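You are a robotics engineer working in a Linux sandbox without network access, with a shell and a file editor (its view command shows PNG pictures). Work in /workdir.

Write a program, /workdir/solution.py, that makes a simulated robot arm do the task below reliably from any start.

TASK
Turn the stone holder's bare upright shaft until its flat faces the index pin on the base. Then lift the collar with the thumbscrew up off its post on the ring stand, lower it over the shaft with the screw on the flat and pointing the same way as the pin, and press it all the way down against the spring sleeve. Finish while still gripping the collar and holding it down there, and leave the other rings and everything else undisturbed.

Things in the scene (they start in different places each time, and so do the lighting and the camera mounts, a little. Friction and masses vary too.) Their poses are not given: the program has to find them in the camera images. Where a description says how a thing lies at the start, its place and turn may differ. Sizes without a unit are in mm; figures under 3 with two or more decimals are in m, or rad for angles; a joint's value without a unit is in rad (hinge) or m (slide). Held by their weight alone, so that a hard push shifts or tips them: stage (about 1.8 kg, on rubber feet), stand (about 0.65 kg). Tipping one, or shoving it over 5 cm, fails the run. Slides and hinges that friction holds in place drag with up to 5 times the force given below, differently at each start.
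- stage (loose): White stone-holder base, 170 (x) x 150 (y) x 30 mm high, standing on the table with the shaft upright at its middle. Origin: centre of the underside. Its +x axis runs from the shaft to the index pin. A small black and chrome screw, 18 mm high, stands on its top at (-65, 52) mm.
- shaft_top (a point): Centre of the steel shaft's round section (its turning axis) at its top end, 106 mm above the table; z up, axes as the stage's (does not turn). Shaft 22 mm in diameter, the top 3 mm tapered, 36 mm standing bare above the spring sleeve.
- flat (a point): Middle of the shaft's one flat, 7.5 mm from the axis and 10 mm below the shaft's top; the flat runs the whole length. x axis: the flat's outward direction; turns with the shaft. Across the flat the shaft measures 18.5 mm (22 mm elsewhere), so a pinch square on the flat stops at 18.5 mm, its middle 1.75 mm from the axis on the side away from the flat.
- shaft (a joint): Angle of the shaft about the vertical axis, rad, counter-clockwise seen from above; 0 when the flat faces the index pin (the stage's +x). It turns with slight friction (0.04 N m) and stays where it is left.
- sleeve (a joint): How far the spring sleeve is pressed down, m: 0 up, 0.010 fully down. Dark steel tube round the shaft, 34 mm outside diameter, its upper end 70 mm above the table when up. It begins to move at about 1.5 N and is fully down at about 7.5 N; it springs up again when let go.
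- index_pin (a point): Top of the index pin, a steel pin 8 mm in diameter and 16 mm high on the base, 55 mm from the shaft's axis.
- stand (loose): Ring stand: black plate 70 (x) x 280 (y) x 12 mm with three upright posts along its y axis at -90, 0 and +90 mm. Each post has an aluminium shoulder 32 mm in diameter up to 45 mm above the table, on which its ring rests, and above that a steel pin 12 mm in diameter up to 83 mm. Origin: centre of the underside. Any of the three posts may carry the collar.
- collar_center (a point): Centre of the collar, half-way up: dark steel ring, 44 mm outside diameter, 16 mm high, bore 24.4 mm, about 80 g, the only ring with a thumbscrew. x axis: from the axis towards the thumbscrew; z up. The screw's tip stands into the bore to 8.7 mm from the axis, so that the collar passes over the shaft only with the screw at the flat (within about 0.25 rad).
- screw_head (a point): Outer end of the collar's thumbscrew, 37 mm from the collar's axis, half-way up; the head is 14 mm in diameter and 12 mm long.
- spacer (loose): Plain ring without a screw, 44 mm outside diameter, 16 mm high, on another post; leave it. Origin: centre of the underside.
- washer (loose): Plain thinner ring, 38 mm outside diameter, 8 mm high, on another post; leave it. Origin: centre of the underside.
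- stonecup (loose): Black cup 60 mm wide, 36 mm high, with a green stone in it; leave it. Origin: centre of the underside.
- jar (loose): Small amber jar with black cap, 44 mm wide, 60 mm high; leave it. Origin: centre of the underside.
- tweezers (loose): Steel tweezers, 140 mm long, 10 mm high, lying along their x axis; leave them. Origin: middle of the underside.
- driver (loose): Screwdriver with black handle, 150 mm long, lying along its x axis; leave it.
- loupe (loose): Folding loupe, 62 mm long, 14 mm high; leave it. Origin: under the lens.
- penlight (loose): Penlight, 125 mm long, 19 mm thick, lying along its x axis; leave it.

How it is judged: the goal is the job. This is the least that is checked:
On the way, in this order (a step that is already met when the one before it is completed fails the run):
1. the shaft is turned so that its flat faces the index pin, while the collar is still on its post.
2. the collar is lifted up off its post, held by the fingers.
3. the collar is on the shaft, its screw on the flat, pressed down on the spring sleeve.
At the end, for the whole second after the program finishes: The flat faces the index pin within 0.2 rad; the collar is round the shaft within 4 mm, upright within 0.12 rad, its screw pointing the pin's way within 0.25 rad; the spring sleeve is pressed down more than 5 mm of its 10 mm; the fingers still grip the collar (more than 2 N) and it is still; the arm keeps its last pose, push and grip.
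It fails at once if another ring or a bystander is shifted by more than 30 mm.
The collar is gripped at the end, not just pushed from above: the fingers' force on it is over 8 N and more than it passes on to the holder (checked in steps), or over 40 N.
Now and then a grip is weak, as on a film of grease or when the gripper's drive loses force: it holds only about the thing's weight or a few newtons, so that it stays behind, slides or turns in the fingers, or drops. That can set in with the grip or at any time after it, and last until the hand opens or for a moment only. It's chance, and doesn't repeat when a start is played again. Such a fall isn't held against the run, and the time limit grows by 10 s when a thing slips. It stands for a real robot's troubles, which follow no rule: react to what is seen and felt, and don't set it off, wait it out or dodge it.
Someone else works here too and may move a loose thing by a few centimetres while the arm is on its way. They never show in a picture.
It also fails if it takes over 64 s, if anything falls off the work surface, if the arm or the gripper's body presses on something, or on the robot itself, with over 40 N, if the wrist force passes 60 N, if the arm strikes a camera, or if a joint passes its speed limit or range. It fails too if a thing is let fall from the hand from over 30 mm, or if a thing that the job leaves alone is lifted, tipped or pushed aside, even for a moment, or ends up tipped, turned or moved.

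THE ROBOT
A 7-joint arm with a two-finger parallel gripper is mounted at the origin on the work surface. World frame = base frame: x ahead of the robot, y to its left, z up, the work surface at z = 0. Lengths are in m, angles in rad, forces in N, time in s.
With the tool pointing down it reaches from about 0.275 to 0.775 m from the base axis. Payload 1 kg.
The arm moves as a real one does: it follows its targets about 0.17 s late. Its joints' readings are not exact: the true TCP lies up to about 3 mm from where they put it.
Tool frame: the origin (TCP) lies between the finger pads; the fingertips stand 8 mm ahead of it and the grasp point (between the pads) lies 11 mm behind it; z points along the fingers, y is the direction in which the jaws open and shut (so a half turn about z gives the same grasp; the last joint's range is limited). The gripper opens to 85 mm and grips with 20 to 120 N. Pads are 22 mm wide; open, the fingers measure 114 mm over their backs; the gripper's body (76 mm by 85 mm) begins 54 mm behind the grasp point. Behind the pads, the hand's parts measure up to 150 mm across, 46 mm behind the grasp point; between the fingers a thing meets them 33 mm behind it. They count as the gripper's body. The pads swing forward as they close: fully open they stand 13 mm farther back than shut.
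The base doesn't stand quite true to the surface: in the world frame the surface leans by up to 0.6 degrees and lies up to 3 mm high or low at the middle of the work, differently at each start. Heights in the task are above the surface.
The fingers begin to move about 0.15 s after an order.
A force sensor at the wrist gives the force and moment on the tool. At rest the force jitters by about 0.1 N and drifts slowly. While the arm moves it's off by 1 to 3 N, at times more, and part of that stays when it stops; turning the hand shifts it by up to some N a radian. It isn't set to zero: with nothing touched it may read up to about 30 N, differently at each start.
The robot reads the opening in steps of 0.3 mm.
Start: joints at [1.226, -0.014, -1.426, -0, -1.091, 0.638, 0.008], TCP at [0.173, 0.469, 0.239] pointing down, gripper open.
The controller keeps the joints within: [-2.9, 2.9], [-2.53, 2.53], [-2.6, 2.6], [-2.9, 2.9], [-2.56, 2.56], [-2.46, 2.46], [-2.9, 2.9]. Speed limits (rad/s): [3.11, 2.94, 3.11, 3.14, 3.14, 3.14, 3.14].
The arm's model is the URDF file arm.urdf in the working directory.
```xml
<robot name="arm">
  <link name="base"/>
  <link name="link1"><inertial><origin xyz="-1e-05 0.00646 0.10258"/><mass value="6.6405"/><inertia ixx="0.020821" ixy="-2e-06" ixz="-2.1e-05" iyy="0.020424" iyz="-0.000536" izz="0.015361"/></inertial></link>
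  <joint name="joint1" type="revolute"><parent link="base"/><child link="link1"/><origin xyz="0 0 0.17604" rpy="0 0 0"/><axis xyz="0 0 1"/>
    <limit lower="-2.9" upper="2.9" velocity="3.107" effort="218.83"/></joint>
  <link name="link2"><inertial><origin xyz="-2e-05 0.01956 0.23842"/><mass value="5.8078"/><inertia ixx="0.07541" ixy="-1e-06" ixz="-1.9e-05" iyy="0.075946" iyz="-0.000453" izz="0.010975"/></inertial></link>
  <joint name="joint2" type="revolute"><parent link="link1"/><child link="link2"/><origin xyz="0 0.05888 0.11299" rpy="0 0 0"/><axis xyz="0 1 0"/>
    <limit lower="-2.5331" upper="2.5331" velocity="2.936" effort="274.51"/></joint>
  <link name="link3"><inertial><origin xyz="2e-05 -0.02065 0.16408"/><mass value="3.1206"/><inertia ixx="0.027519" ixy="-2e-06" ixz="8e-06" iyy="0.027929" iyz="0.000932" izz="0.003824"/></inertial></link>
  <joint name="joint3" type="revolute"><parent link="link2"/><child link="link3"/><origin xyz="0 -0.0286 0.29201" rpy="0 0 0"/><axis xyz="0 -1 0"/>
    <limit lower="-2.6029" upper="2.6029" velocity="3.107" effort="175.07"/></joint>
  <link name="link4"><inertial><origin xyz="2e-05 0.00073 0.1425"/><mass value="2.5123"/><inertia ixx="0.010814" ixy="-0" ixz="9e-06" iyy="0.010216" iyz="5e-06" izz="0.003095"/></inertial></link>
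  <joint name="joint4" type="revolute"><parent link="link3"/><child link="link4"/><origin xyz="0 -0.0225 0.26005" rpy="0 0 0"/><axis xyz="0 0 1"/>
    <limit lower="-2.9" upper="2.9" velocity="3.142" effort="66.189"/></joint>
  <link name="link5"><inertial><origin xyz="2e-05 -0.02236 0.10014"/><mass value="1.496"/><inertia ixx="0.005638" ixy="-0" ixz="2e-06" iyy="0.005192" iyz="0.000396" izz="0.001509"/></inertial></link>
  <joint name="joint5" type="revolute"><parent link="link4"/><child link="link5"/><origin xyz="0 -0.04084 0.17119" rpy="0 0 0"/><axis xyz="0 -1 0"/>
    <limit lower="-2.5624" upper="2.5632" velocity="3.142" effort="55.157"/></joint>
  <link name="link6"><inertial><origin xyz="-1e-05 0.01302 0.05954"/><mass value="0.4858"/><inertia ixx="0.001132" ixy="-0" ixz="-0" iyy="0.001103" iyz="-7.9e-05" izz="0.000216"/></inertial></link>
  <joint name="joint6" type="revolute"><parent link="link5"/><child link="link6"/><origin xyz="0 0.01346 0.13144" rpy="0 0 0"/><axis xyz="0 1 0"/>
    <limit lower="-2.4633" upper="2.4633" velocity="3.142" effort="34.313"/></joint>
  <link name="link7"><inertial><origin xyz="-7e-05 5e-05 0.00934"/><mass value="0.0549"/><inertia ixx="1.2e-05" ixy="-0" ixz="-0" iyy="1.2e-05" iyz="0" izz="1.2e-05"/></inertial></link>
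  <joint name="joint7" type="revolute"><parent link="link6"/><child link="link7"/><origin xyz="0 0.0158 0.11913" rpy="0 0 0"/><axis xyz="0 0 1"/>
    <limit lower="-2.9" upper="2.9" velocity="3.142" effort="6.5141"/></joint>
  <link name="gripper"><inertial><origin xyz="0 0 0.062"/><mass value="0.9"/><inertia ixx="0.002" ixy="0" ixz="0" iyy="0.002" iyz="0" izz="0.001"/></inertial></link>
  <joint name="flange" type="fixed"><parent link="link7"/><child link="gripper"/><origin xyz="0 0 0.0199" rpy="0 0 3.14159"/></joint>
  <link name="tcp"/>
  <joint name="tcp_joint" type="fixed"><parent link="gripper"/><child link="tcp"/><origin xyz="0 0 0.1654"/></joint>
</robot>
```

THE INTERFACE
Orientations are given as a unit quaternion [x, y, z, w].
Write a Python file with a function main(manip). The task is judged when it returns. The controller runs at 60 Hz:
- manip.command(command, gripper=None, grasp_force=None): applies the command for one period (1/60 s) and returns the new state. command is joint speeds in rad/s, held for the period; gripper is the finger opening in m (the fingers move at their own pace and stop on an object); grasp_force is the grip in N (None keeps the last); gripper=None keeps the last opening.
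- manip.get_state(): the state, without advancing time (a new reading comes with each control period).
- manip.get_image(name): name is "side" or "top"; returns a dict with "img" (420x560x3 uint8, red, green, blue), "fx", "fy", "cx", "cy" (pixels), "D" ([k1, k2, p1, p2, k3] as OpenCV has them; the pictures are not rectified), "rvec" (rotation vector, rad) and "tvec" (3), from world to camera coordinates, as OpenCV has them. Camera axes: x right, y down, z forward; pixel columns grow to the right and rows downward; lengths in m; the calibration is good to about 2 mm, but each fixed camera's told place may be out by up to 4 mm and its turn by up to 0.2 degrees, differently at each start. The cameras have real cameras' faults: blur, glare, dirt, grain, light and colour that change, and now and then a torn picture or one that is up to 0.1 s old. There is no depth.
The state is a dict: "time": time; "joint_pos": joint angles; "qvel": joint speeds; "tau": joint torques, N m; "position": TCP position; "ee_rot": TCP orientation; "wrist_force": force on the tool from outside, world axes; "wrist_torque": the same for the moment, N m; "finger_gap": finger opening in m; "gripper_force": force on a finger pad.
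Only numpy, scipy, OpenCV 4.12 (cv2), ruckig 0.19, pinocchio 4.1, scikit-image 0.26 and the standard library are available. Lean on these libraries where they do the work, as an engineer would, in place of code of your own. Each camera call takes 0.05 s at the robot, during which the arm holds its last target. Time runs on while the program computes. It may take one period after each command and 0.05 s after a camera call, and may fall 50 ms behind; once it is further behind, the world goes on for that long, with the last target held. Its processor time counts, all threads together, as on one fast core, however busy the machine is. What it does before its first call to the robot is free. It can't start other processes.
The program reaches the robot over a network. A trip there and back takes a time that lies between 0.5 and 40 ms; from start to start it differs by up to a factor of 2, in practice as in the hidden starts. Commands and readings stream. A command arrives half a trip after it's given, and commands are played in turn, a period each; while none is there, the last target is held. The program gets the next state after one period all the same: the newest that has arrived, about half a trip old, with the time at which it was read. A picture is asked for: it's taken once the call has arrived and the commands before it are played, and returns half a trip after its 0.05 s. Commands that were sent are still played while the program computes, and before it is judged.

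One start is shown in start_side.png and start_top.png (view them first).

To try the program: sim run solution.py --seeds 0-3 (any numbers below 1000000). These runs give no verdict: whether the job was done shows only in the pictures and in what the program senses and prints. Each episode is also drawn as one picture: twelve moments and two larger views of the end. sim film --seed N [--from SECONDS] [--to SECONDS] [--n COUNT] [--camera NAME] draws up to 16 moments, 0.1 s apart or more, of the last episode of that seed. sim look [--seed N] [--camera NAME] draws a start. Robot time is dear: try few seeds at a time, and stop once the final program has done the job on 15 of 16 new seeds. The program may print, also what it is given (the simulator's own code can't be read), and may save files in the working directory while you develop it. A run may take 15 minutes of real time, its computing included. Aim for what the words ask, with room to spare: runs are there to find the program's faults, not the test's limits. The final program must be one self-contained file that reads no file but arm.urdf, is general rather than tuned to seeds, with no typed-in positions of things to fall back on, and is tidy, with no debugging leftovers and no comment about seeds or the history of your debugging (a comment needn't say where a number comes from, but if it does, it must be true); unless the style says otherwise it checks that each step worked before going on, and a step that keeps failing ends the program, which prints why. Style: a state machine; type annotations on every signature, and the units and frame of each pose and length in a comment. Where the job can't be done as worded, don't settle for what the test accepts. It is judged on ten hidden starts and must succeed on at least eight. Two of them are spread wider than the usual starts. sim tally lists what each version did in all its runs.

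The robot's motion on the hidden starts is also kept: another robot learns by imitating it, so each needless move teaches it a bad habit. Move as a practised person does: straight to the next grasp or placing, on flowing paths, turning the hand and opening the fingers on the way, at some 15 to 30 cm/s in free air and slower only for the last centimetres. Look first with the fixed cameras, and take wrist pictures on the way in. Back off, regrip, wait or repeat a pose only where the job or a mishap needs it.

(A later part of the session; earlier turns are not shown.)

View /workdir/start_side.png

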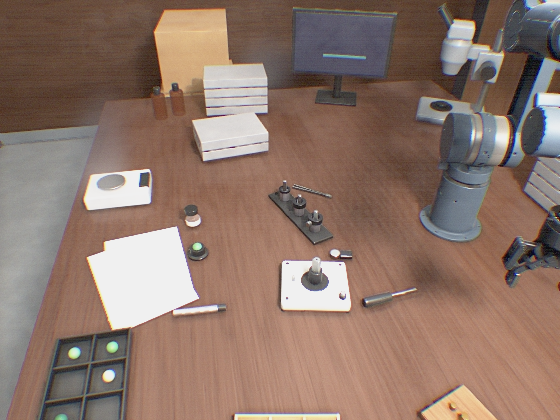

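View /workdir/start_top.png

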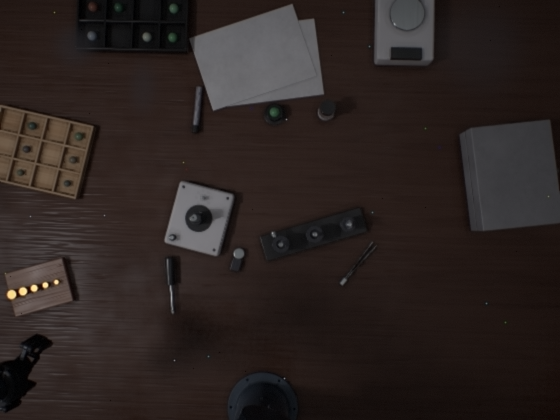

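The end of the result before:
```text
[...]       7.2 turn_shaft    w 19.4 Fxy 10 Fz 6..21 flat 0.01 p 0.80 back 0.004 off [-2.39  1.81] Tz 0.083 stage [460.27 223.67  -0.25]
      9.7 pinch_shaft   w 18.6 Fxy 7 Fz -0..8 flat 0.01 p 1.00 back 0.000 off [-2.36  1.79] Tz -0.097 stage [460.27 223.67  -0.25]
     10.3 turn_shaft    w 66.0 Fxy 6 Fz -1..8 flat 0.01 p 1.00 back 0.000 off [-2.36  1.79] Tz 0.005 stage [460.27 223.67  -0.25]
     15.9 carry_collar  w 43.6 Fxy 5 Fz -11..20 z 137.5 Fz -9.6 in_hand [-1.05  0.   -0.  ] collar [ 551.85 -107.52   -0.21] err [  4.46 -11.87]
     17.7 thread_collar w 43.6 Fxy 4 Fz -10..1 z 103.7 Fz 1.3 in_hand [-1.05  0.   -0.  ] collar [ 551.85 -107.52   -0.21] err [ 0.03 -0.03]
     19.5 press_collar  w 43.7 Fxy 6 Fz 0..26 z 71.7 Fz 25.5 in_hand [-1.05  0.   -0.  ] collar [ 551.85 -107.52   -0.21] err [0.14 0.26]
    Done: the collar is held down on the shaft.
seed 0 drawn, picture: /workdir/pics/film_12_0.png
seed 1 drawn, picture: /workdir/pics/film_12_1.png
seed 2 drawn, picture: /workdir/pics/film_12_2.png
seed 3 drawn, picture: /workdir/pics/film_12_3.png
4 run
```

View /workdir/pics/film_12_0.png

```bash
cd /workdir; python dev/pl.py 0 pinch,turn 7; python dev/pl.py 0 grasp,carry,thread,press 5; cat > dev/v4.py <<'E'
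from common import *
from solution import *
ims=[]
for s in sys.argv[1:]:
    L,P=pickle.load(open(f'data/r{s}.pkl','rb'))
    for tag in ('reach_collar','carry_collar',P[-1][0]):
        t,n,im,st,j=[p for p in P if p[0]==tag][-1];V=mkview(View,[im])
        ims.append(crop(V,COLLAR,40,40,6,ctr=[*(j['collar'] if tag=='reach_collar' else j['stage'])[:2],.09],only=['x']))
sheet(ims,3)
E
python dev/v4.py 0 1 2
```

View /workdir/z.png

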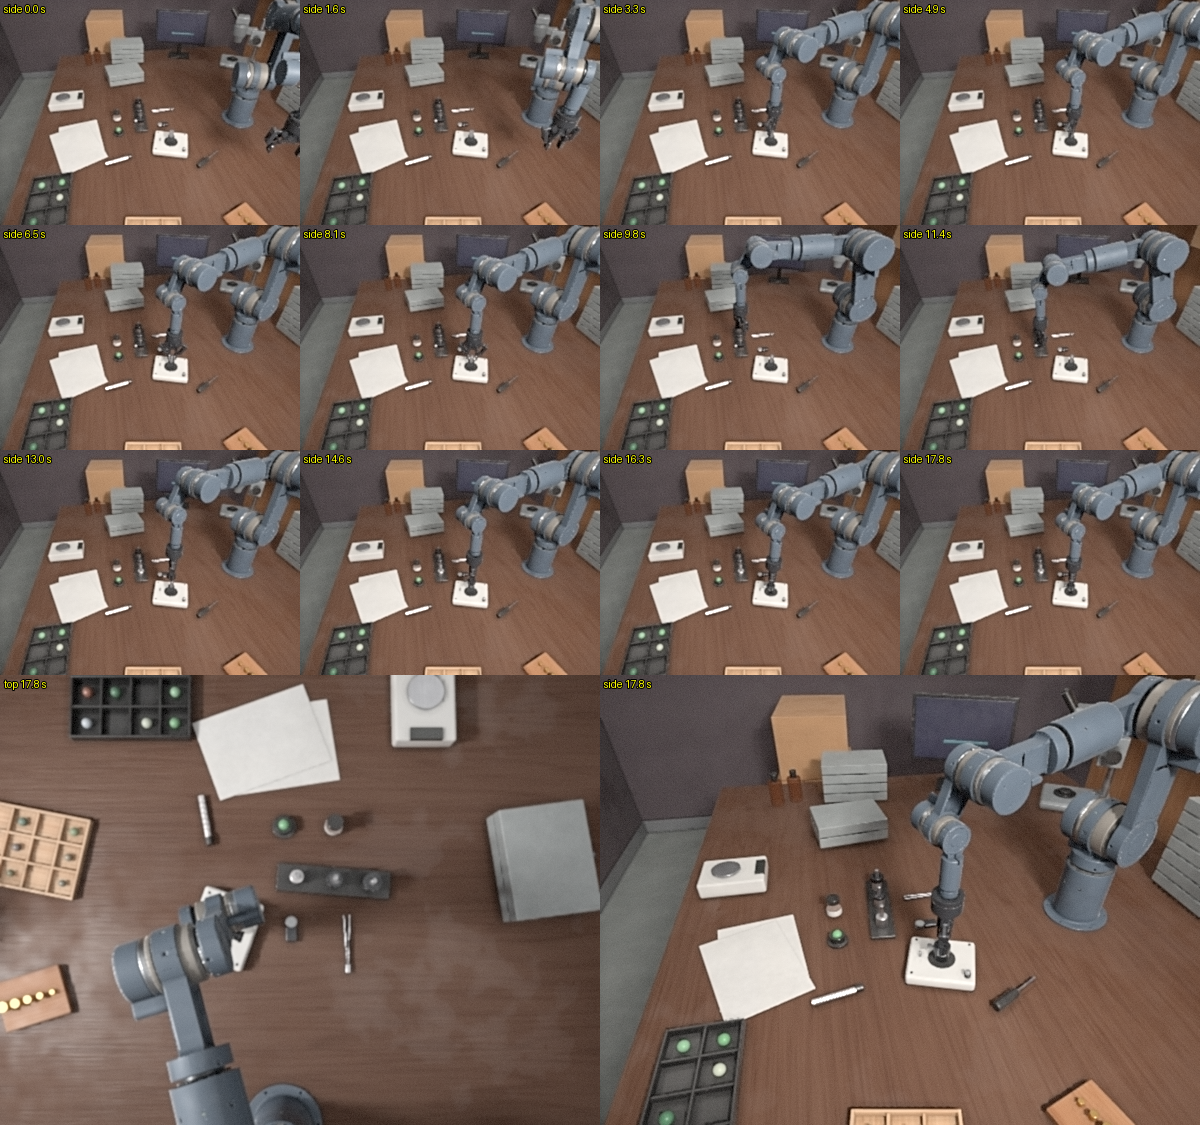

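```text
pinch_  3.39 c [ 0.  0. 88.] 2.41 p [-0.7 -0.  93.8] F [-0.8  0.4 -0.2] T [0.06 0.05 0.  ] g 41.9 0.0
pinch_  3.51 c [ 0.  0. 88.] 2.41 p [-0.4 -0.  89.4] F [-0.5  0.9 -0.2] T [0.06 0.06 0.01] g 41.9 0.0
pinch_  3.62 c [ 0.  0. 88.] 2.41 p [ 0.6  0.3 89.3] F [-0.1 -0.2  0.1] T [0. 0. 0.] g 36.0 0.0
pinch_  3.74 c [ 0.  0. 88.] 2.41 p [ 0.9  0.3 89.3] F [-0.1 -0.2  0.2] T [ 0. -0.  0.] g 36.0 0.0
pinch_  3.86 c [ 0.  0. 88.] 2.41 p [ 0.8  0.3 89. ] F [ 0.  -0.2  0.2] T [-0.01  0.01 -0.  ] g 33.7 0.0
pinch_  3.98 c [ 0.  0. 88.] 2.41 p [ 0.5  0.2 88.7] F [-0.  -0.2  0.2] T [-0.    0.   -0.01] g 31.0 0.0
pinch_  4.09 c [ 0.  0. 88.] 2.41 p [ 0.5  0.2 88.7] F [-0.1  0.   0.2] T [-0.01 -0.   -0.  ] g 28.4 0.0
pinch_  4.21 c [ 0.  0. 88.] 2.41 p [ 0.5  0.2 88.7] F [-0.1 -0.1  0.2] T [ 0.    0.   -0.01] g 26.0 0.0
pinch_  4.33 c [-0.7 -0.7 88. ] 2.41 p [ 0.3 -0.1 88.7] F [-8.5 -8.5  8.2] T [-1.59  1.58 -0.  ] g 23.3 6.0
pinch_  4.44 c [-1.7 -1.8 88. ] 2.41 p [-0.6 -1.1 88. ] F [-6.7 -7.2 10.2] T [-1.35  1.28  0.  ] g 20.9 4.9
pinch_  4.56 c [-1.7 -1.8 88. ] 2.41 p [-1.6 -2.  86.7] F [-3.5 -2.9 18.7] T [-0.51  0.63  0.07] g 18.6 13.7
pinch_  4.67 c [-1.9 -2.  88.5] 2.41 p [-1.6 -2.  86.7] F [-4.4 -2.5 23. ] T [-0.41  0.74  0.12] g 18.0 24.3
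pinch_  4.79 c [-2.3 -2.2 89. ] 2.41 p [-1.6 -2.  86.8] F [-3.9 -2.4 11.3] T [-0.37  0.68  0.12] g 18.0 24.1
turn_s  4.91 c [-2.4 -2.4 88.9] 2.4 p [-1.6 -2.  86.8] F [-2.7 -1.8 10.3] T [-0.26  0.52  0.12] g 18.0 24.1
turn_s  5.03 c [-2.5 -2.2 88.7] 2.35 p [-1.6 -2.1 86.8] F [-2.9  0.4 10. ] T [0.12 0.54 0.18] g 18.0 24.7
turn_s  5.14 c [-2.7 -2.  88.6] 2.23 p [-1.7 -2.1 86.9] F [-4.1  1.1  9.7] T [0.29 0.63 0.18] g 18.0 24.8
turn_s  5.26 c [-3.  -1.7 88.6] 2.1 p [-1.8 -2.1 86.8] F [-4.5  3.2 12.1] T [0.64 0.91 0.18] g 18.0 24.9
turn_s  5.38 c [-3.2 -1.2 88.6] 2.0 p [-2.  -2.1 86.8] F [-5.1  7.7 11.8] T [1.27 1.02 0.18] g 18.0 24.9
turn_s  5.49 c [-3.5 -0.4 88.6] 1.94 p [-2.1 -2.  86.8] F [-5.3  8.4 12.3] T [1.46 1.1  0.18] g 18.0 25.0
turn_s  5.61 c [-3.7  0.2 88.7] 1.9 p [-2.3 -1.9 86.8] F [-4.3  6.7 12.1] T [1.01 1.   0.16] g 18.0 25.0
turn_s  5.72 c [-3.7  0.3 88.7] 1.81 p [-2.4 -1.7 86.8] F [-2.1  1.1 12.3] T [0.12 0.73 0.15] g 18.0 24.9
turn_s  5.84 c [-3.6  0.1 88.7] 1.69 p [-2.4 -1.6 86.9] F [-2.5  1.7 11.8] T [0.18 0.82 0.15] g 18.0 25.0
turn_s  5.96 c [-3.6  0.1 88.7] 1.56 p [-2.6 -1.5 86.8] F [-3.5  5.3 13.1] T [0.76 1.09 0.16] g 18.0 25.1
turn_s  6.08 c [-3.6  0.4 88.8] 1.47 p [-2.7 -1.4 86.8] F [-4.5  7.4 13.5] T [1.03 1.26 0.16] g 18.0 25.3
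turn_s  6.19 c [-3.8  0.8 88.8] 1.39 p [-2.8 -1.2 86.8] F [-3.9  4.7 13.9] T [0.74 1.2  0.15] g 18.0 25.3
turn_s  6.31 c [-3.9  0.9 88.9] 1.29 p [-2.9 -1.  86.8] F [-3.7  3.3 13.9] T [0.47 1.13 0.14] g 18.0 25.3
turn_s  6.42 c [-3.8  0.8 88.9] 1.21 p [-2.9 -0.9 86.8] F [-3.5  4.1 13.6] T [0.59 1.15 0.15] g 18.0 25.3
turn_s  6.54 c [-3.9  0.8 89. ] 1.2 p [-2.9 -0.8 86.8] F [-3.4  5.  14.1] T [0.84 1.2  0.13] g 18.0 25.4
turn_s  6.66 c [-3.9  0.9 89. ] 1.2 p [-3.  -0.7 86.8] F [-2.5  6.  14.1] T [0.91 1.2  0.14] g 18.0 25.4
turn_s  6.78 c [-3.9  1.  89. ] 1.2 p [-3.  -0.7 86.8] F [-2.7  5.2 13.9] T [0.78 1.15 0.13] g 18.0 25.4
turn_s  6.89 c [-3.8  1.  89. ] 1.2 p [-2.9 -0.6 86.8] F [-2.4  4.5 14.1] T [0.64 1.09 0.14] g 18.0 25.3
turn_s  7.01 c [-3.8  1.  89. ] 1.2 p [-3.  -0.7 86.8] F [-2.4  4.4 14. ] T [0.63 1.11 0.14] g 18.0 25.3
turn_s  7.12 c [-3.7  1.  89. ] 1.2 p [-3.  -0.6 86.8] F [-2.5  4.4 13.9] T [0.64 1.11 0.13] g 18.0 25.3
turn_s  7.24 c [-3.7  0.9 89. ] 1.2 p [-3.  -0.6 86.8] F [-2.4  4.5 13.9] T [0.64 1.1  0.13] g 18.0 25.3
turn_s  7.36 c [-3.7  0.9 89. ] 1.2 p [-3.  -0.6 86.8] F [-2.4  4.5 13.8] T [0.63 1.1  0.13] g 18.0 25.3
turn_s  7.47 c [-3.7  0.9 89. ] 1.2 p [-3.  -0.6 86.8] F [-2.4  4.5 13.8] T [0.65 1.1  0.13] g 18.0 25.3
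turn_s  7.59 c [-3.7  0.9 89. ] 1.2 p [-3.  -0.6 86.9] F [-2.4  4.5 13.9] T [0.64 1.11 0.13] g 18.0 25.3
turn_s  7.71 c [-3.7  0.9 89. ] 1.2 p [-3.  -0.6 86.8] F [-2.5  4.5 13.9] T [0.64 1.11 0.14] g 18.0 25.3
turn_s  7.89 c [-3.7  0.9 89. ] 1.2 p [-3.  -0.7 86.8] F [-2.4  4.5 13.9] T [0.66 1.1  0.14] g 18.0 25.3
turn_s  8.01 c [-3.7  0.9 89. ] 1.2 p [-3.  -0.7 86.8] F [-2.4  4.5 14. ] T [0.64 1.1  0.13] g 18.0 25.3
turn_s  8.12 c [-3.7  0.9 89. ] 1.2 p [-2.5 -0.6 86.6] F [3.1 1.2 0.7] T [-0.12 -0.12 -0.04] g 31.3 0.0
turn_s  8.24 c [-3.7  0.9 92.2] 1.2 p [-2.6 -0.4 87. ] F [2.9 1.1 0.5] T [-0.12 -0.1  -0.03] g 48.8 0.0
turn_s  8.36 c [ -3.7   0.9 106.1] 1.2 p [-3.6  0.  89.1] F [3.2 0.4 0.3] T [-0.12 -0.13 -0.03] g 65.2 0.0
turn_s  8.47 c [ -3.7   0.9 125.3] 1.2 p [-6.6 -0.5 97.9] F [ 1.9  0.6 -0.4] T [-0.13 -0.07 -0.04] g 66.0 0.0
grasp_ 10.61 c [ 0.  0. 55.] 0.27 p [-0.2  0.1 61.8] F [-0.2 -0.1 -0.5] T [0.05 0.03 0.01] g 66.0 0.0
grasp_ 10.69 c [ 0.  0. 55.] 0.27 p [-0.6  0.1 57.3] F [-0.1  0.3 -0. ] T [0.05 0.03 0.01] g 66.0 0.0
grasp_ 10.78 c [ 0.  0. 55.] 0.27 p [-0.   0.1 56.1] F [-0.8  0.3 -0. ] T [0.04 0.04 0.01] g 64.7 0.0
grasp_ 10.86 c [ 0.  0. 55.] 0.27 p [ 0.6  0.  56.2] F [-0.6  0.4  0.1] T [0.05 0.04 0.01] g 53.0 0.0
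grasp_ 10.94 c [ 0.  0. 55.] 0.27 p [ 0.7 -0.  56.2] F [-0.4  0.3  0. ] T [0.04 0.04 0.01] g 46.9 0.0
grasp_ 11.03 c [ 0.  0. 55.] 0.27 p [ 0.8  0.  56.2] F [-1.9  0.4  6.6] T [0.08 0.29 0.01] g 43.7 8.8
carry_ 11.11 c [ 0.  0. 55.] 0.27 p [ 0.9  0.  56.4] F [-3.2  0.2 19. ] T [0.13 0.6  0.01] g 42.4 57.6
carry_ 11.19 c [ 0.   0.  56.3] 0.27 p [ 1.   0.  56.4] F [-3.3  0.3 18.5] T [0.13 0.61 0.01] g 42.4 57.6
carry_ 11.28 c [ 0.   0.  62.6] 0.27 p [ 0.9 -0.  56.5] F [-3.3  0.2 18.5] T [0.13 0.61 0.02] g 42.4 57.6
carry_ 11.36 c [ 0.   0.  72.3] 0.27 p [ 0.9  0.  56.6] F [ 0.8 -0.1  3.8] T [ 0.01 -0.18  0.  ] g 42.1 59.2
carry_ 11.44 c [ 0.   0.  82.2] 0.27 p [-1.2  0.1 58.3] F [ 1.5 -0.7 -9.5] T [-0.06 -0.27 -0.  ] g 42.1 60.7
carry_ 11.53 c [ 0.   0.  92.2] 0.27 p [-2.9  0.2 65.8] F [ 1.2 -0.2 -9.1] T [-0.05 -0.3  -0.02] g 42.1 60.8
carry_ 11.61 c [  0.    0.  102.2] 0.27 p [-1.4  0.1 78.4] F [ 0.8 -0.6 -7.5] T [-0.05 -0.26 -0.01] g 42.1 60.8
carry_ 11.69 c [  0.    0.  112.3] 0.27 p [ 0.6  0.  91.7] F [ 1.4 -1.1 -6.5] T [-0.07 -0.28 -0.01] g 42.1 60.8
carry_ 11.78 c [ -0.2   0.2 122.1] 0.27 p [  1.2  -0.  103.4] F [ 1.4 -0.6 -7. ] T [-0.05 -0.27 -0.01] g 42.1 60.8
carry_ 11.86 c [ -3.1   3.1 129.1] 0.25 p [  0.9   0.  113.6] F [ 0.9 -0.8 -7.2] T [-0.07 -0.26 -0.01] g 42.1 60.8
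carry_ 11.94 c [-11.9  12.1 131.1] 0.2 p [ -0.1   0.1 122.4] F [ 2.7 -1.1 -7.3] T [-0.11 -0.3  -0.01] g 42.1 60.8
carry_ 12.03 c [-23.9  27.2 131.5] 0.15 p [ -2.9   3.3 130.3] F [ 2.6 -1.9 -7.6] T [-0.14 -0.32 -0.  ] g 42.1 60.8
carry_ 12.11 c [-36.3  47.  131.9] 0.09 p [-10.8  12.8 135. ] F [ 2.3 -1.6 -7. ] T [-0.13 -0.29  0.01] g 42.1 60.8
carry_ 12.19 c [-48.7  67.9 132.2] 0.03 p [-21.9  28.  136.1] F [ 1.9 -1.9 -7.2] T [-0.12 -0.26  0.01] g 42.1 60.8
carry_ 12.28 c [-61.1  88.7 132.6] -0.03 p [-34.4  46.9 136.3] F [ 1.4  0.4 -7.8] T [-0.09 -0.23  0.02] g 42.1 60.8
carry_ 12.36 c [-73.4 109.5 133. ] -0.09 p [-46.6  67.3 136.7] F [ 2.5  0.2 -8.3] T [-0.08 -0.24  0.01] g 42.1 60.8
carry_ 12.44 c [-85.8 130.4 133.4] -0.15 p [-58.7  88.2 137.3] F [ 0.5 -0.4 -6.7] T [-0.07 -0.23  0.02] g 42.1 60.8
carry_ 12.53 c [-98.2 150.5 133.7] -0.21 p [-71.  109.1 137.7] F [ 1.3  0.4 -7.4] T [-0.09 -0.21  0.01] g 42.1 60.8
carry_ 12.61 c [-110.4  166.1  134.1] -0.27 p [-83.2 129.8 138.1] F [ 1.1  0.4 -7.3] T [-0.06 -0.22  0.02] g 42.1 60.8
carry_ 12.69 c [-119.5  175.6  134.5] -0.32 p [-95.5 148.5 138.5] F [ 1.1 -1.3 -7.5] T [-0.03 -0.19  0.03] g 42.1 60.8
carry_ 12.78 c [-123.   179.   134.8] -0.34 p [-106.7  163.   138.9] F [ 1.3 -0.5 -8.2] T [-0.03 -0.16  0.03] g 42.1 60.8
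thread 12.93 c [-123.2  179.2  135. ] -0.34 p [-118.   175.5  139.6] F [ 1.4 -1.8 -7.6] T [-0.05 -0.16  0.04] g 42.1 60.8
thread 13.01 c [-123.2  179.2  133.7] -0.34 p [-119.4  177.4  139.5] F [ 1.9 -2.  -7.1] T [-0.07 -0.19  0.04] g 42.1 60.8
thread 13.09 c [-123.2  179.2  128.9] -0.34 p [-120.1  178.1  138.1] F [ 2.1 -1.5 -7.1] T [-0.08 -0.19  0.03] g 42.1 60.8
thread 13.18 c [-123.2  179.2  124.2] -0.34 p [-121.2  178.3  135.5] F [ 1.8 -1.6 -6.9] T [-0.08 -0.19  0.03] g 42.1 60.8
thread 13.26 c [-123.2  179.2  123. ] -0.34 p [-122.7  178.3  131.9] F [ 1.3 -1.7 -7.5] T [-0.1  -0.16  0.04] g 42.1 60.8
thread 13.34 c [-123.2  179.2  123. ] -0.34 p [-123.1  178.6  128.4] F [ 1.6 -1.8 -7.4] T [-0.09 -0.17  0.04] g 42.1 60.8
thread 13.43 c [-123.2  179.2  123. ] -0.34 p [-123.3  178.8  126. ] F [ 1.5 -1.3 -7.3] T [-0.08 -0.17  0.05] g 42.1 60.8
thread 13.51 c [-123.2  179.2  122.5] -0.34 p [-123.   179.1  124.9] F [-0.2  0.2  0. ] T [ 0.01 -0.01 -0.  ] g 42.1 60.8
thread 13.59 c [-123.2  179.2  120.8] -0.34 p [-122.7  179.3  124.4] F [ 0.1 -0.1  0.1] T [ 0.   -0.01 -0.  ] g 42.1 60.8
thread 13.68 c [-123.2  179.2  119.2] -0.34 p [-122.5  179.5  123.4] F [ 0.2 -0.1  0.3] T [-0.01 -0.01 -0.01] g 42.1 60.8
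thread 13.76 c [-123.2  179.2  117.5] -0.34 p [-122.6  179.4  121.6] F [ 0.3 -0.2  0.1] T [-0.02 -0.01 -0.  ] g 42.1 60.8
thread 13.84 c [-123.2  179.2  115.8] -0.34 p [-122.9  179.4  119.7] F [-0.1 -0.3  0.2] T [-0.01 -0.01 -0.  ] g 42.1 60.8
thread 13.93 c [-123.2  179.2  114.2] -0.34 p [-122.9  179.4  117.9] F [-0.1 -0.4  0.3] T [ 0.   -0.02 -0.01] g 42.1 60.8
thread 14.01 c [-123.2  179.2  112.5] -0.34 p [-122.9  179.4  116.2] F [-0.1 -0.1  0.4] T [ 0.01 -0.01 -0.01] g 42.1 60.8
thread 14.09 c [-123.2  179.2  110.8] -0.34 p [-122.9  179.4  114.6] F [-0.5  0.   0.4] T [-0.    0.03  0.01] g 42.1 60.8
thread 14.18 c [-123.2  179.2  109.2] -0.34 p [-123.   179.4  112.9] F [-0.4  0.1  0.4] T [-0.01  0.06 -0.  ] g 42.1 60.8
thread 14.26 c [-123.2  179.2  107.5] -0.34 p [-123.   179.4  111.2] F [-0.4 -0.3  0. ] T [-0.02  0.07 -0.  ] g 42.1 60.8
thread 14.34 c [-123.2  179.2  105.8] -0.34 p [-122.9  179.4  109.6] F [-0.5 -0.3  0.3] T [-0.02  0.09  0.01] g 42.1 60.8
thread 14.43 c [-123.2  179.2  104.2] -0.34 p [-123.   179.4  107.9] F [-0.6 -0.4  0.1] T [-0.02  0.11 -0.01] g 42.1 60.8
thread 14.51 c [-123.2  179.2  102.5] -0.34 p [-123.   179.4  106.2] F [-0.6 -0.3  0.8] T [-0.04  0.13 -0.02] g 42.1 60.8
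thread 14.59 c [-123.2  179.2  100.8] -0.34 p [-123.   179.4  104.5] F [-0.7 -0.3  0.1] T [-0.04  0.16 -0.01] g 42.1 60.8
press_ 14.68 c [-123.2  179.2   99.3] -0.34 p [-123.   179.4  102.9] F [-0.8 -0.3  0.1] T [-0.03  0.17 -0.01] g 42.1 60.8
press_ 14.76 c [-123.2  179.2   95.7] -0.34 p [-122.9  179.3  101.2] F [-1.2 -0.3  0.4] T [-0.03  0.24 -0.  ] g 42.1 60.8
press_ 14.84 c [-123.2  179.2   91.5] -0.34 p [-122.9  179.2   99. ] F [-2.2 -0.   0.5] T [ 0.    0.39 -0.  ] g 42.1 60.8
press_ 14.93 c [-123.2  179.2   87.5] -0.34 p [-123.   179.2   95.6] F [-2.  -0.5  0.3] T [ 0.01  0.42 -0.01] g 42.1 60.8
press_ 15.01 c [-123.2  179.2   84.1] -0.34 p [-122.9  179.2   91.6] F [-2.2 -0.3  0.3] T [ 0.04  0.38 -0.01] g 42.1 60.9
press_ 15.09 c [-123.2  179.2   81.3] -0.34 p [-123.   179.2   87.7] F [-2.1  0.4  0.6] T [ 0.04  0.33 -0.01] g 42.1 60.9
press_ 15.18 c [-123.2  179.2   79. ] -0.34 p [-123.   179.2   84.3] F [-1.9  0.2  0.6] T [ 0.05  0.34 -0.01] g 42.1 60.9
press_ 15.26 c [-123.2  179.2   77.2] -0.34 p [-123.   179.2   81.8] F [-2.2 -0.3  2.7] T [-0.04  0.44 -0.  ] g 42.1 61.1
press_ 15.34 c [-123.2  179.2   75.7] -0.34 p [-123.   179.2   79.8] F [-3.1 -0.4  3.8] T [-0.07  0.59  0.01] g 42.1 61.3
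press_ 15.43 c [-123.3  179.2   74.5] -0.34 p [-123.   179.2   78.2] F [-3.2 -0.4  5.2] T [-0.11  0.7  -0.01] g 42.1 61.4
press_ 15.51 c [-123.3  179.2   73.4] -0.34 p [-123.   179.2   76.7] F [-4.  -0.6  6.1] T [-0.12  0.77 -0.  ] g 42.1 61.5
press_ 15.59 c [-123.5  179.2   72.4] -0.34 p [-123.   179.2   75.4] F [-3.8 -0.7  6.9] T [-0.12  0.77 -0.  ] g 42.1 61.5
press_ 15.68 c [-123.6  179.2   71.4] -0.34 p [-123.   179.2   74.4] F [-3.4 -0.4  7.4] T [-0.12  0.78 -0.02] g 42.1 61.6
press_ 15.76 c [-123.7  179.2   70.4] -0.34 p [-123.   179.2   73.5] F [-3.4 -0.2  8. ] T [-0.11  0.79 -0.01] g 42.1 61.7
press_ 15.84 c [-123.8  179.2   69.4] -0.34 p [-123.   179.2   72.8] F [-5.  -0.7 19.2] T [-0.25  1.03 -0.01] g 42.1 62.8
press_ 15.93 c [-123.8  179.2   69.4] -0.34 p [-123.   179.2   72.8] F [-5.6 -2.4 19.9] T [-0.59  1.13  0.  ] g 42.1 62.9
press_ 16.01 c [-123.8  179.2   69.4] -0.34 p [-122.9  179.2   72.7] F [-6.5 -3.  24. ] T [-0.74  1.28  0.  ] g 42.1 63.3
press_ 16.09 c [-123.8  179.2   69.4] -0.34 p [-122.9  179.2   72.7] F [-6.8 -3.2 25.1] T [-0.76  1.35  0.01] g 42.1 63.4
press_ 16.18 c [-123.8  179.2   69.4] -0.34 p [-122.9  179.2   72.7] F [-6.9 -3.2 25.1] T [-0.78  1.37 -0.  ] g 42.1 63.4
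press_ 16.26 c [-123.8  179.2   69.4] -0.34 p [-122.9  179.2   72.7] F [-6.9 -3.2 25.1] T [-0.78  1.38 -0.  ] g 42.1 63.4
```

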